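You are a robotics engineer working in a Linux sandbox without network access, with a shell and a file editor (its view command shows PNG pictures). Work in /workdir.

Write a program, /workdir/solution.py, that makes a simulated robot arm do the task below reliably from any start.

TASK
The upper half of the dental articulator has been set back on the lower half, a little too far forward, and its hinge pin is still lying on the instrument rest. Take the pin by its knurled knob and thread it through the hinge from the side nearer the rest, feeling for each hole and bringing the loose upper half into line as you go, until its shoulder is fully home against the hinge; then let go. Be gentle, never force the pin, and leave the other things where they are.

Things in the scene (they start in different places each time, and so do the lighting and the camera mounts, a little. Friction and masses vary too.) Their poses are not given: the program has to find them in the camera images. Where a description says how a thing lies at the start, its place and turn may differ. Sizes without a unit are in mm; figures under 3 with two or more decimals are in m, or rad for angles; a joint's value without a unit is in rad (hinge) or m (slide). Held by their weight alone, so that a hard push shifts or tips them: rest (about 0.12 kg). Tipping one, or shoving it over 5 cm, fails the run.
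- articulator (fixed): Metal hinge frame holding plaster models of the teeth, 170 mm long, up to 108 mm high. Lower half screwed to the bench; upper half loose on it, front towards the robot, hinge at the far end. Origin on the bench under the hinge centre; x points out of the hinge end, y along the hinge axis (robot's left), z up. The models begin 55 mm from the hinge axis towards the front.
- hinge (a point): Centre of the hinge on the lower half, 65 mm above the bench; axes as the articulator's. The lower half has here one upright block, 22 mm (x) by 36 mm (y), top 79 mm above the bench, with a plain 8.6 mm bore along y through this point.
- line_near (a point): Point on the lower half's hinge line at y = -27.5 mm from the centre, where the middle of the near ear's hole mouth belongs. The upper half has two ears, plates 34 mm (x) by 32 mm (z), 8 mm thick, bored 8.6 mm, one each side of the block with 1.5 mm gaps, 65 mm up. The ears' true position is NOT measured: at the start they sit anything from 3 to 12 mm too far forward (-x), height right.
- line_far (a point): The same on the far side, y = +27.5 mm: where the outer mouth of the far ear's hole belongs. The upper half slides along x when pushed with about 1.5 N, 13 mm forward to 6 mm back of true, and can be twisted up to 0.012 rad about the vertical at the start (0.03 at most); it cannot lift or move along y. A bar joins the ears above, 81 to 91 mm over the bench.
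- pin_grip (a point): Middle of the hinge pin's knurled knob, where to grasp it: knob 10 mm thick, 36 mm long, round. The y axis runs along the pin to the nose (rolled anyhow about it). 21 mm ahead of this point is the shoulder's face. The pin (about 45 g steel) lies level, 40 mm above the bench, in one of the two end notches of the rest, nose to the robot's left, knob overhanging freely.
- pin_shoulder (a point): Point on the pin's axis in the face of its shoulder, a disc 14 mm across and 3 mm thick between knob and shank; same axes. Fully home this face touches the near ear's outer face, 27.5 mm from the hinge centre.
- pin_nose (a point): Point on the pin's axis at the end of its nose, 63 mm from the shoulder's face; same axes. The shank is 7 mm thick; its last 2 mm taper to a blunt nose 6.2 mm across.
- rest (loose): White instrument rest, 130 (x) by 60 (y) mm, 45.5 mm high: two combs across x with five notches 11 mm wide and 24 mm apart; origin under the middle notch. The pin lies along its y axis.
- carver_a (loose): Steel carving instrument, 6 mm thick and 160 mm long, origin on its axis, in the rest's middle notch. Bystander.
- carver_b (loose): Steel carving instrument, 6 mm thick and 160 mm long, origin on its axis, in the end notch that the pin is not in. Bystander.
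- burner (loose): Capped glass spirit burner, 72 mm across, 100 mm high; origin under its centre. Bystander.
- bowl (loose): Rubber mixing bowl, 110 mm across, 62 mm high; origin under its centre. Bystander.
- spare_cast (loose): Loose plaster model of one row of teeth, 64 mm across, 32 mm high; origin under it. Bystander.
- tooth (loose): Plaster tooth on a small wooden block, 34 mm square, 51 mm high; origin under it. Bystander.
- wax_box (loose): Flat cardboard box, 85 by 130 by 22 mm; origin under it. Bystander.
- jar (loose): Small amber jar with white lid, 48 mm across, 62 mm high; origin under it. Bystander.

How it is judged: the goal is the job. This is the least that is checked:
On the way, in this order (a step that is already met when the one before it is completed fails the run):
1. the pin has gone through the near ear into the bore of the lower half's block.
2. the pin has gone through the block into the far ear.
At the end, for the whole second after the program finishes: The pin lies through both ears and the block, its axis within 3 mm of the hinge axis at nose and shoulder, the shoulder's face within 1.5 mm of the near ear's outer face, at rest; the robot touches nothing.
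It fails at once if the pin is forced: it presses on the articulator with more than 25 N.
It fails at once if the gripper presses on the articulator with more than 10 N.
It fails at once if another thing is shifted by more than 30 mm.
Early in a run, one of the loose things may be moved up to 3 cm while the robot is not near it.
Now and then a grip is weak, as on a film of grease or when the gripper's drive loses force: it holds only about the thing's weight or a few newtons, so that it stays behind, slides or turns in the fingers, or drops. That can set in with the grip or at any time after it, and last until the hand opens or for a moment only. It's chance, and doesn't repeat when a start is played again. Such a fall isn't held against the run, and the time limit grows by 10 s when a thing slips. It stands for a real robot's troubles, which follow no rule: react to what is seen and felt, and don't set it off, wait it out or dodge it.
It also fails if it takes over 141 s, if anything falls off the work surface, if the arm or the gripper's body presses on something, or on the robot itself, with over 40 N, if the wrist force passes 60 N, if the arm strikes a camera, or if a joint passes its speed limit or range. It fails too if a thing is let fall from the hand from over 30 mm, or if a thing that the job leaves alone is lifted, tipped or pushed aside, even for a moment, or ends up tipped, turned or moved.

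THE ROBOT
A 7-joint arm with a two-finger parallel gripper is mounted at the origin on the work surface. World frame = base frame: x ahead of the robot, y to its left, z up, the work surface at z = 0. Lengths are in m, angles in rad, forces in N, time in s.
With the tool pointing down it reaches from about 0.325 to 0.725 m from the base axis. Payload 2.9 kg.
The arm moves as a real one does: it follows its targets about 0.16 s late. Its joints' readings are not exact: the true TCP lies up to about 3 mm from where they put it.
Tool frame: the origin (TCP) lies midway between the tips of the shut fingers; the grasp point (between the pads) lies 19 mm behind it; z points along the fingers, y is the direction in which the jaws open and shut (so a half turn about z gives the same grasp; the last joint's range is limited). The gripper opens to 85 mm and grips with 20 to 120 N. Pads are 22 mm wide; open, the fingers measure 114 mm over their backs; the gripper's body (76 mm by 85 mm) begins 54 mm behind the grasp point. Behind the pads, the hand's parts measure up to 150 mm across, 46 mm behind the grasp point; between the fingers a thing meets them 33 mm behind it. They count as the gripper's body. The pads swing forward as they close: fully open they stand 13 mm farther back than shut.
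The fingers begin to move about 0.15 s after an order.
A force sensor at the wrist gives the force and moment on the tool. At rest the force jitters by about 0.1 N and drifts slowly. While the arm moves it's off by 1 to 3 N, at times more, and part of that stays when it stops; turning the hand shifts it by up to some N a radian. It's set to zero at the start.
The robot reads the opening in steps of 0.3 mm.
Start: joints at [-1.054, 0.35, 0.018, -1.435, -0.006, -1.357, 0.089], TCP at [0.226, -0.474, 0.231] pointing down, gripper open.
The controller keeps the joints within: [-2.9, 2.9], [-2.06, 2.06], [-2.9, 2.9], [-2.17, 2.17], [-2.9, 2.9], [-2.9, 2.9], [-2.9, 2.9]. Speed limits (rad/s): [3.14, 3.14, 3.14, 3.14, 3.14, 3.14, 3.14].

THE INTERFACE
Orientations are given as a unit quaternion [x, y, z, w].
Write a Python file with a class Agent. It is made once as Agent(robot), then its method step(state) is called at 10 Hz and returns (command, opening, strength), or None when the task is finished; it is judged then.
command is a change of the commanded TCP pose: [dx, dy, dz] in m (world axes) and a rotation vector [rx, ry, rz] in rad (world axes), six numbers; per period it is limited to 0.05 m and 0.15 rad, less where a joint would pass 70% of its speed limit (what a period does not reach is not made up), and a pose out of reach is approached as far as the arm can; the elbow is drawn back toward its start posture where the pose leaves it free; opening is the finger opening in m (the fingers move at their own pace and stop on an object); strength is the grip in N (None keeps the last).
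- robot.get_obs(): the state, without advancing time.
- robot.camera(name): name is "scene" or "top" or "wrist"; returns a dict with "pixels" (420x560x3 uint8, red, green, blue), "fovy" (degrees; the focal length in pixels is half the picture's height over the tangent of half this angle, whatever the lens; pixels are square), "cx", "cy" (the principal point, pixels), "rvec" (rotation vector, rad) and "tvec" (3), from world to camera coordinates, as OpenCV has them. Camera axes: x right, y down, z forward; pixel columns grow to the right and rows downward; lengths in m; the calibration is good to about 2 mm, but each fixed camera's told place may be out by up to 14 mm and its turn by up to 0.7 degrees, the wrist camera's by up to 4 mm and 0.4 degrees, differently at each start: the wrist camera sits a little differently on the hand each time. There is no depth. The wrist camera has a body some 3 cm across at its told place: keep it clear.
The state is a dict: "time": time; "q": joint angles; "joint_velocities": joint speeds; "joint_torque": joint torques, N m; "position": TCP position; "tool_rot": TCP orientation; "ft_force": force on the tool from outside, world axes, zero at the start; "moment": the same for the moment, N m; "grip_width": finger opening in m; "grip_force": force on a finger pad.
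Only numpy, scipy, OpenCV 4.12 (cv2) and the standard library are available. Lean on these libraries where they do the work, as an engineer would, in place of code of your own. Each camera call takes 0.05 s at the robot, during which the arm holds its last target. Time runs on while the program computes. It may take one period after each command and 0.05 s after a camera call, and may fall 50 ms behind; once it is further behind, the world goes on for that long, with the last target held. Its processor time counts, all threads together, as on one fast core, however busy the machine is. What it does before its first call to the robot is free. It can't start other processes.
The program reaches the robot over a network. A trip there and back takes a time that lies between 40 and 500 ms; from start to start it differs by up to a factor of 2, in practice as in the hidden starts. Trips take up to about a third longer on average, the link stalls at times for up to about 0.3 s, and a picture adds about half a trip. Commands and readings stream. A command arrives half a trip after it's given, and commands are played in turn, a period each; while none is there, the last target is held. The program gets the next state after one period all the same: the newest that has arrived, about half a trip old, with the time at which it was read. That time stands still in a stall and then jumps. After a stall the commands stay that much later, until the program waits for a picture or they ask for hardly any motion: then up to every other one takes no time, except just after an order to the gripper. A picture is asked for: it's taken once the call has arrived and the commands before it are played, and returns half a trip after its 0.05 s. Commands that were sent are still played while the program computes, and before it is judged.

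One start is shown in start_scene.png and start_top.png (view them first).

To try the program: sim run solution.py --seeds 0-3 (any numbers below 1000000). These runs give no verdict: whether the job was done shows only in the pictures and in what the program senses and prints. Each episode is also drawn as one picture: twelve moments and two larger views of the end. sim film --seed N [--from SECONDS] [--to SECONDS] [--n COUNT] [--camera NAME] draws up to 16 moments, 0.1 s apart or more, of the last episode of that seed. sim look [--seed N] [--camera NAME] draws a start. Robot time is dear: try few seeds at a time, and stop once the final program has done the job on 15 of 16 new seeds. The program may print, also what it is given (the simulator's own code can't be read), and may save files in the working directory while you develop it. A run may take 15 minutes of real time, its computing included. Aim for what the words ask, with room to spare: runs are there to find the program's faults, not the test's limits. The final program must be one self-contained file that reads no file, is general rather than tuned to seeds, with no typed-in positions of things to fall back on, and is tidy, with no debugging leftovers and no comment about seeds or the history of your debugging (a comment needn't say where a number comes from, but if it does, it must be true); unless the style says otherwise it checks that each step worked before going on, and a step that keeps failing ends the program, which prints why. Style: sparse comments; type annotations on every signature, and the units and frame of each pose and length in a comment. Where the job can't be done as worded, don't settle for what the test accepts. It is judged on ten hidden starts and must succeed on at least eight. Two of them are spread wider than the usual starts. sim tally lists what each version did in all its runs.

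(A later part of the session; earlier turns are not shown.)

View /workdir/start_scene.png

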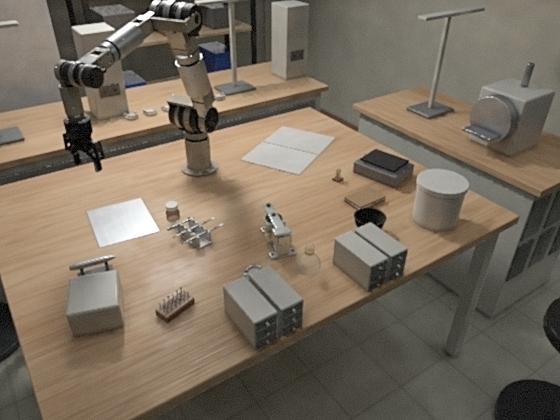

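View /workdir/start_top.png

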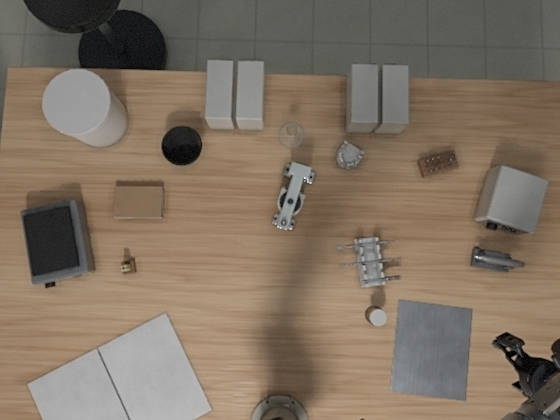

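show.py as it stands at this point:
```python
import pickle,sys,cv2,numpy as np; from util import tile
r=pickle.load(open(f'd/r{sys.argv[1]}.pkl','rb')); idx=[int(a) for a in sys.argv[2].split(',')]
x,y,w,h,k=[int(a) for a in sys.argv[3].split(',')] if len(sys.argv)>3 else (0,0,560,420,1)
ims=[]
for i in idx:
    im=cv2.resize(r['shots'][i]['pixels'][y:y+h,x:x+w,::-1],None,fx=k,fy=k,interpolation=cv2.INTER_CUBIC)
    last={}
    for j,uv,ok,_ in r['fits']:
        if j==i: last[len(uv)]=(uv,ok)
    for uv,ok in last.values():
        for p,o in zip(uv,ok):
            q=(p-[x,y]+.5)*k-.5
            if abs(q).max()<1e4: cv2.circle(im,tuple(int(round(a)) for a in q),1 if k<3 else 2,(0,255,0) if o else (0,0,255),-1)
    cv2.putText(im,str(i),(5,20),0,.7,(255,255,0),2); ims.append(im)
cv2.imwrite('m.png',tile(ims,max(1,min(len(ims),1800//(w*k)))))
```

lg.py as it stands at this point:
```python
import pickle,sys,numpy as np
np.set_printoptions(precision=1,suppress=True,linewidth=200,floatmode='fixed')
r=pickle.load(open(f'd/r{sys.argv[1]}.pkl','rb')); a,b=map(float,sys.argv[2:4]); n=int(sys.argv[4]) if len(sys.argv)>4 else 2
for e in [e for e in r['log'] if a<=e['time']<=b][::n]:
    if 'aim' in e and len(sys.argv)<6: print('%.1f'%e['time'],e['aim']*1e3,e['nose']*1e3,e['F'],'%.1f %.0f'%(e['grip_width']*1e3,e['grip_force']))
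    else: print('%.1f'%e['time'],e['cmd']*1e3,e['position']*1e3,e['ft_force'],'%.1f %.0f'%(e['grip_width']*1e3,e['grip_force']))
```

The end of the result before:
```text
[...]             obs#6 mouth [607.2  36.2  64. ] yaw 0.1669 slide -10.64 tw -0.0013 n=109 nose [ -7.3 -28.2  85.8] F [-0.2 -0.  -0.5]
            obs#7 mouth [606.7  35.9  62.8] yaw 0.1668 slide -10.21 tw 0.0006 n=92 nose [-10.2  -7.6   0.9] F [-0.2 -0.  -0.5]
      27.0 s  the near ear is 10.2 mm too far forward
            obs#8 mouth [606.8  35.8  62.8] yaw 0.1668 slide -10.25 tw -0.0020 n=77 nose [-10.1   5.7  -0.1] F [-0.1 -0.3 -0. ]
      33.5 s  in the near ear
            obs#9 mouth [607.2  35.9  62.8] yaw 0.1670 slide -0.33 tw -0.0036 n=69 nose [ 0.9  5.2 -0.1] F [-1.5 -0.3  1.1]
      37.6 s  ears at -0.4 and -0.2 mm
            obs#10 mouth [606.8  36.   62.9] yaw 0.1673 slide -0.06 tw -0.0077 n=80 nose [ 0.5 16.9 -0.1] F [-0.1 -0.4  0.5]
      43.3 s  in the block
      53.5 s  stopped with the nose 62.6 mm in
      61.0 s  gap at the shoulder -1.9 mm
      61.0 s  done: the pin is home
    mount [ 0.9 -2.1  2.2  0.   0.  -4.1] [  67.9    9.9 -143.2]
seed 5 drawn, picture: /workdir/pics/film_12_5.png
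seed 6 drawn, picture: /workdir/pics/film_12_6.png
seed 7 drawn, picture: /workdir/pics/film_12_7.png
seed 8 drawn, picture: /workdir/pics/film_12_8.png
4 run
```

```bash
cd /workdir; python3 show.py 23709 7,8,10,12,14,18,20,22 215,45,100,110,4; python3 lg.py 23709 30.5 38 2
```

View /workdir/m.png

View /workdir/pics/film_12_6.png

```text
30.7 [-10.8  -7.7   0.8] [-11.0  -7.5   0.3] [-0.1  0.4 -0.6] 7.1 68
30.9 [-11.0  -7.3   0.0] [-11.0  -7.5   0.3] [-0.0 -0.0 -0.0] 7.1 68
31.2 [-11.0  -6.5   0.0] [-11.0  -7.5   0.3] [0.1 0.0 0.2] 7.1 68
31.3 [-11.0  -5.7   0.0] [-11.0  -7.6   0.3] [-0.0  0.0  0.1] 7.1 68
31.6 [-11.0  -4.9   0.0] [-11.0  -7.7   0.2] [-0.2 -0.4 -0.3] 7.1 68
31.8 [-11.0  -4.1   0.0] [-11.1  -7.1   0.3] [-0.3 -0.1  0.0] 7.1 68
31.9 [-11.0  -3.3   0.0] [-11.4  -6.4  -0.1] [-0.3  0.1 -0.2] 7.1 68
32.2 [-11.0  -2.5   0.0] [-11.4  -5.6  -0.1] [-0.3  0.0  0.0] 7.1 68
32.3 [-11.0  -1.7   0.0] [-10.9  -5.0  -0.1] [-0.1 -0.1  0.2] 7.1 68
32.6 [-11.0  -0.9   0.0] [-10.6  -4.1  -0.2] [-0.1  0.1  0.0] 7.1 68
32.8 [-11.0  -0.1   0.0] [-10.4  -3.3  -0.2] [-0.1  0.1  0.1] 7.1 68
33.0 [-11.0   0.7   0.0] [-10.3  -2.6  -0.2] [0.1 0.2 0.1] 7.1 68
33.2 [-11.0   1.5   0.0] [-10.2  -1.8  -0.3] [-0.1  0.0  0.0] 7.1 68
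33.4 [-11.0   2.3   0.0] [-10.8  -0.9  -0.7] [-0.0 -0.1  0.0] 7.1 68
33.6 [-11.0   3.1   0.0] [-11.0  -0.1  -1.0] [ 0.2 -0.1  0.2] 7.1 68
33.7 [-11.0   3.9   0.0] [-11.0   0.3  -1.2] [-0.0 -0.3  0.3] 7.1 67
34.0 [-11.0   4.2   0.0] [-11.0   0.3  -1.4] [ 0.0 -0.8  0.4] 7.1 68
34.1 [-11.0   4.5   0.0] [-10.5  -0.0  -0.6] [ 0.3 -0.1  0.2] 7.1 68
34.4 [-11.0   4.8   0.0] [-10.2   0.4  -0.1] [ 0.4 -0.8  0.0] 7.1 68
34.5 [-11.0   1.0   0.0] [-10.3   0.7  -0.5] [ 0.6 -4.0  0.1] 7.1 67
34.8 [-11.0   1.1   0.0] [-10.3   0.8  -0.6] [ 0.4 -5.8  0.0] 7.1 68
34.9 [-11.0   1.2   0.0] [-10.3   0.9  -0.7] [ 0.2 -6.2 -0.1] 7.1 68
35.2 [-11.0   1.2   0.0] [-10.3   0.9  -0.7] [ 0.4 -6.4  0.1] 7.1 68
35.4 [-11.0   0.9   0.0] [-10.3   0.9  -0.7] [ 0.5 -5.9  0.0] 7.1 68
35.6 [-11.0   0.9   0.0] [-10.3   0.8  -0.7] [ 0.9 -5.4 -0.1] 7.1 68
36.7 [-10.9  -0.8  -0.1] [-10.2   0.9  -0.8] [ 0.9 -4.7  0.1] 7.1 68
36.9 [-10.9  -4.5  -0.0] [-10.2   0.8  -0.8] [ 0.9 -4.8  0.0] 7.1 68
37.1 [-11.0  -7.6  -0.0] [-10.2   0.8  -0.8] [ 0.9 -4.9  0.0] 7.1 68
37.3 [-11.0  -8.0   0.0] [-10.2   0.8  -0.9] [ 0.9 -4.9 -0.0] 7.1 68
37.5 [-11.0  -8.0   0.0] [-11.3   0.6  -0.4] [ 0.3 -2.1 -0.2] 7.1 68
37.7 [-11.0  -8.0   0.0] [-12.6  -1.0   0.1] [-0.0 -0.1 -0.1] 7.1 67
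37.9 [-11.0  -8.0   0.0] [-11.4  -4.7   1.3] [ 0.1  0.0 -0.4] 7.1 67
```

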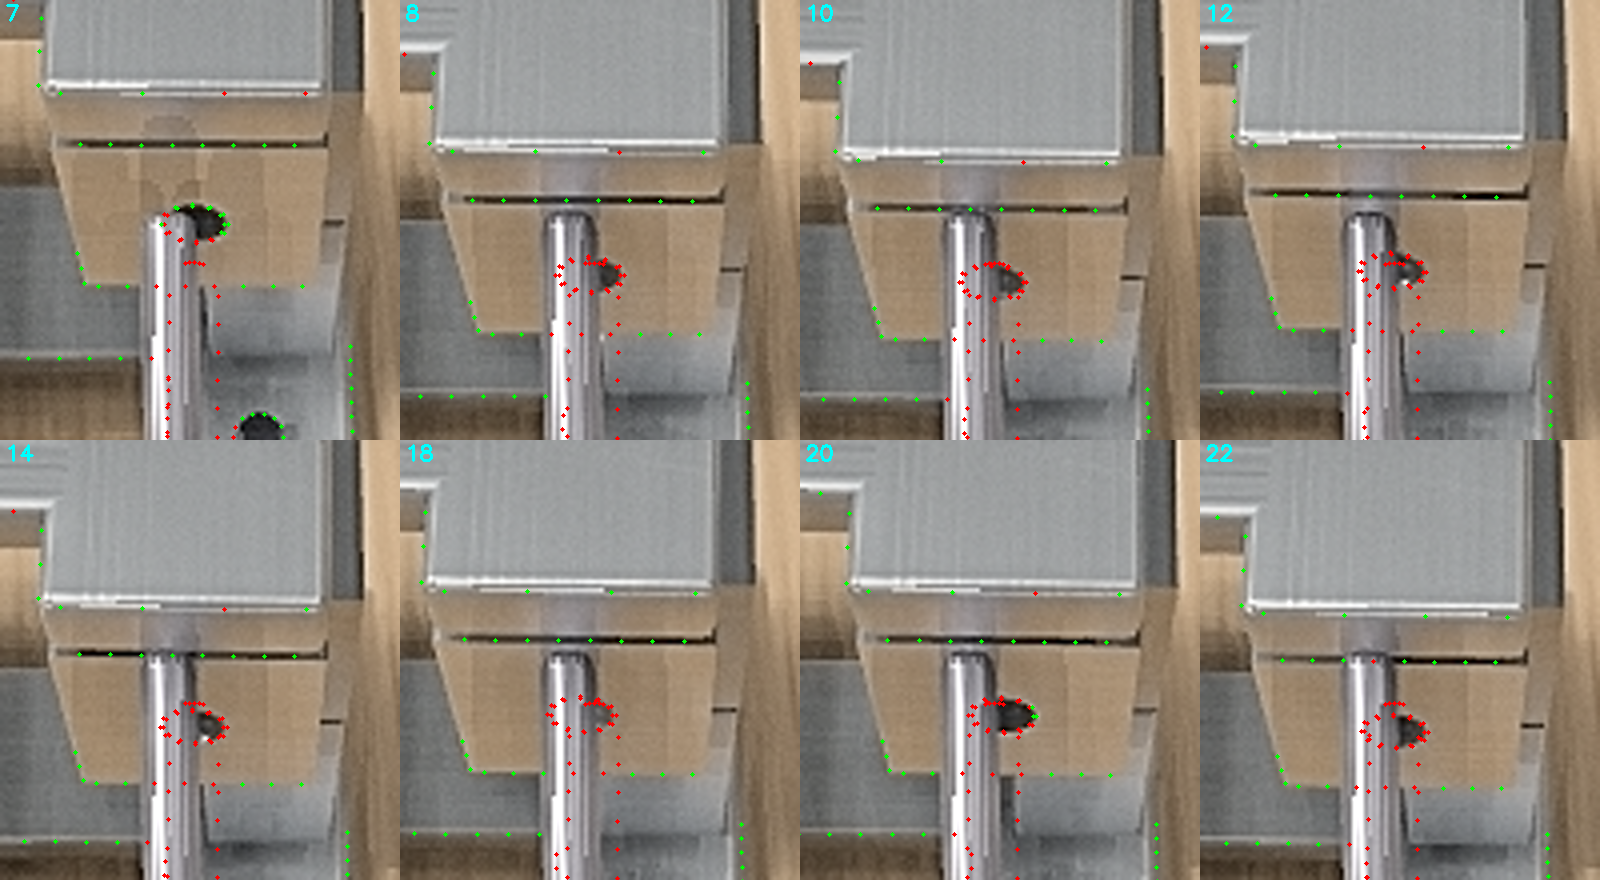

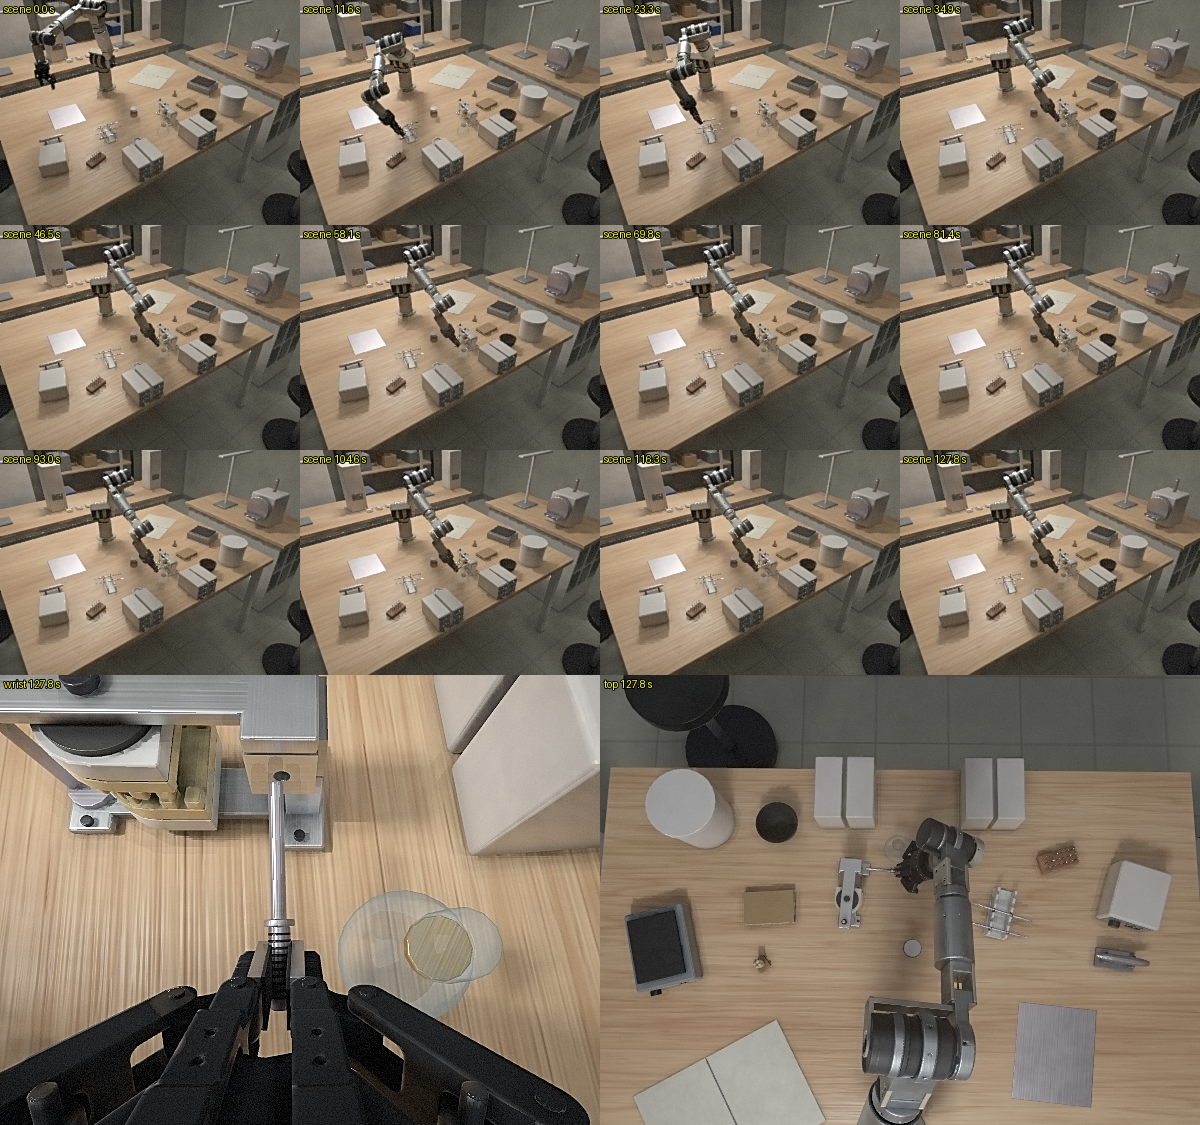

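```bash
cd /workdir; python3 show.py 23709 3,4,5,6,7 200,70,120,300,3; python3 lg.py 23709 11 24 3 w; python3 -c "
import pickle,numpy as np
np.set_printoptions(precision=1,suppress=True,linewidth=250)
for k in ('23675','23709','23778','23574'):
  r=pickle.load(open(f'd/r{k}.pkl','rb'))
  for j,uv,ok,x in r['fits']:
    if 3<=j<=6 and len(x)==6: print(k,j,round(r['shots'][j]['st']['time'],1),ok.sum(),x*1e3,r['shots'][j]['st']['q'].round(2))
"
```

View /workdir/m.png

```text
11.1 [ 594.3 -319.7   69.3] [ 593.9 -321.0   69.3] [-0.7 -0.4  0.1] 32.1 0
11.4 [ 594.3 -319.7   69.3] [ 593.1 -322.6   69.2] [-0.4 -0.4  0.1] 32.1 0
11.7 [ 594.3 -319.7   69.3] [ 595.1 -319.3   69.2] [-0.2 -0.4  0.1] 32.1 0
12.9 [ 594.3 -319.7   69.3] [ 594.4 -319.7   69.2] [-0.5 -0.6  0.3] 32.1 0
13.1 [ 594.2 -320.1   62.6] [ 594.4 -319.6   69.2] [-0.5 -0.5  0.2] 32.1 0
13.5 [ 593.9 -321.1   48.1] [ 594.2 -319.9   69.2] [-0.4 -0.4 -0.0] 32.1 0
13.8 [ 593.7 -321.8   37.7] [ 594.7 -320.7   68.6] [ 0.1 -1.1  0.8] 32.1 0
14.1 [ 593.7 -321.9   36.2] [ 593.9 -320.7   56.5] [-0.6 -0.1 -0.0] 32.1 0
14.4 [ 593.7 -321.9   33.4] [ 594.6 -319.9   44.2] [-0.9 -0.4  0.2] 32.1 0
14.6 [ 593.7 -321.9   30.3] [ 595.6 -318.2   38.6] [-0.5 -0.2  0.3] 32.1 0
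15.0 [ 593.7 -321.9   28.9] [ 593.5 -322.6   36.1] [-0.5 -0.2  0.3] 32.1 0
15.3 [ 593.7 -321.9   28.9] [ 592.9 -324.6   35.5] [-0.4 -0.1  0.1] 32.1 0
15.6 [ 593.7 -321.9   28.9] [ 594.4 -322.8   33.8] [-0.4 -0.2  0.0] 32.1 0
15.9 [ 593.7 -321.9   28.9] [ 594.0 -321.8   29.6] [-0.1 -0.1 -0.1] 32.1 0
16.2 [ 593.7 -321.9   28.9] [ 593.8 -321.8   28.9] [-0.4 -0.3  0.0] 32.1 0
16.5 [ 593.7 -321.9   28.9] [ 593.7 -321.9   28.7] [-0.4 -0.2  0.1] 32.1 0
16.8 [ 593.7 -321.9   28.9] [ 593.7 -321.8   28.7] [-0.3 -0.3 -0.0] 32.1 0
17.1 [ 593.7 -321.9   28.9] [ 593.7 -321.9   28.7] [-0.3 -0.2  0.0] 16.3 0
17.4 [ 593.7 -321.9   29.3] [ 593.3 -322.8   28.7] [-0.9 -0.7  2.3] 7.1 68
18.6 [ 593.7 -321.9   33.8] [ 594.0 -321.6   28.8] [-0.7 -0.6  1.4] 7.1 68
18.9 [ 593.7 -321.9   36.9] [ 593.9 -321.5   28.6] [-0.6 -0.9  2.5] 7.1 68
19.2 [ 593.7 -321.9   36.9] [ 593.3 -321.0   28.7] [ 0.4 -0.8  1.6] 7.1 68
19.5 [ 593.7 -321.9   36.9] [ 591.8 -320.1   30.0] [-0.3  0.1 -0.6] 7.1 67
19.8 [ 593.7 -321.9   36.9] [ 593.2 -321.5   35.4] [-0.3 -0.3 -0.2] 7.1 67
21.1 [ 593.7 -321.9   41.4] [ 594.0 -321.4   36.8] [-0.6 -0.2 -0.3] 7.1 67
21.3 [ 593.7 -321.9   63.0] [ 593.8 -321.7   36.8] [-0.5 -0.1 -0.2] 7.1 67
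21.7 [ 593.7 -321.9   94.6] [ 593.5 -321.8   37.5] [-0.3  0.1 -0.5] 7.1 67
22.0 [ 593.7 -321.9  124.2] [ 593.7 -322.0   48.8] [-0.5  0.2 -0.8] 7.1 67
22.2 [ 593.7 -321.9  140.3] [ 593.8 -322.1   73.3] [-0.4 -0.2 -0.5] 7.1 67
22.6 [ 594.7 -316.2  141.5] [ 593.9 -321.8  105.6] [-0.5 -0.1 -0.8] 7.1 67
22.9 [ 599.9 -287.6  141.5] [ 594.1 -321.5  130.0] [-0.4  0.4 -0.2] 7.1 67
23.2 [ 608.7 -239.5  141.5] [ 594.1 -321.1  140.2] [-0.5 -0.4 -0.3] 7.1 67
23.5 [ 619.6 -179.7  141.6] [ 594.6 -314.3  142.7] [-0.3 -0.3 -0.1] 7.1 67
23.8 [ 630.8 -118.1  141.6] [ 601.9 -278.1  141.8] [-0.5 -0.9 -0.6] 7.1 67
23675 3 13.5 17 [ -1.   -0.3  -9.5 -14.6 -65.    0.3] [-0.7  1.3  0.8 -0.3 -0.3 -2.  -2.1]
23675 3 13.5 26 [   0.5   -0.2    9.4 -108.2   -0.5    0.1] [-0.7  1.3  0.8 -0.3 -0.3 -2.  -2.1]
23675 4 18.9 15 [-0.   0.4 -0.9  0.   0.  -0.4] [-0.7  1.1  0.4 -0.6 -0.  -1.6 -2.1]
23675 5 21.7 10 [ 0.  -0.1  0.   0.  -0.   0. ] [-0.7  1.1  0.4 -0.6 -0.  -1.6 -2.1]
23675 6 27.6 7 [ 0.  -0.1  0.   0.  -0.   0. ] [-0.3  0.6  0.3 -1.3  0.4 -1.2 -1.6]
23709 3 12.7 16 [ -1.   -1.1  -6.6  -8.3 -94.8   0.3] [-0.8  1.   0.4 -0.9  0.1 -1.5 -1.9]
23709 3 12.7 25 [   0.7    0.3   11.4 -140.3   -2.     0.1] [-0.8  1.   0.4 -0.9  0.1 -1.5 -1.9]
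23709 4 18.2 11 [-0.   0.1 -1.5  0.   0.  -0.4] [-0.7  0.9  0.3 -1.   0.1 -1.3 -1.9]
23709 5 20.9 6 [ 0.  -0.3  0.   0.  -0.   0. ] [-0.7  0.9  0.3 -1.   0.1 -1.3 -1.9]
23709 6 26.5 5 [ 0.  -0.3  0.   0.  -0.   0. ] [-0.4  0.7  0.3 -1.1  0.3 -1.3 -1.7]
23778 3 12.2 19 [-1.1 -2.1 -7.4 -8.9 58.3  0.7] [-1.   0.7  0.2 -1.4  0.3 -1.4 -2.3]
23778 3 12.2 29 [   0.3    0.2   10.6 -124.6    7.7    0.4] [-1.   0.7  0.2 -1.4  0.3 -1.4 -2.3]
23778 4 17.5 10 [ 0.  -0.2 -1.  -0.  -0.  -0.4] [-0.8  0.7  0.2 -1.5  0.2 -1.2 -2.3]
23778 5 19.9 5 [ 0.  -0.2  0.   0.  -0.   0. ] [-0.8  0.7  0.2 -1.5  0.2 -1.2 -2.3]
23778 6 25.6 4 [ 0.  -0.3  0.   0.  -0.   0. ] [-0.4  0.7  0.3 -1.2  0.3 -1.3 -1.6]
23574 3 10.9 34 [ 0.2 -1.2  0.9 -0.7 -2.6 -0.1] [-0.8  0.7  0.3 -1.4  0.3 -1.3 -2. ]
23574 3 10.9 44 [ 0.  -0.   0.2 -2.1  0.7 -0.1] [-0.8  0.7  0.3 -1.4  0.3 -1.3 -2. ]
23574 3 10.9 44 [-0.   0.  -0.2 -0.  -0.1 -0.1] [-0.8  0.7  0.3 -1.4  0.3 -1.3 -2. ]
23574 4 15.6 32 [-0.  -0.3  0.5  0.   0.  -0.1] [-0.8  0.8  0.3 -1.4  0.3 -1.2 -2.1]
23574 5 17.6 13 [-0.   0.1 -0.  -6.9 -0.   0. ] [-0.8  0.8  0.3 -1.4  0.3 -1.2 -2.1]
23574 6 22.6 7 [-0.   0.1 -0.  -0.   0.   0. ] [-0.4  0.8  0.4 -0.9  0.1 -1.6 -2. ]
```

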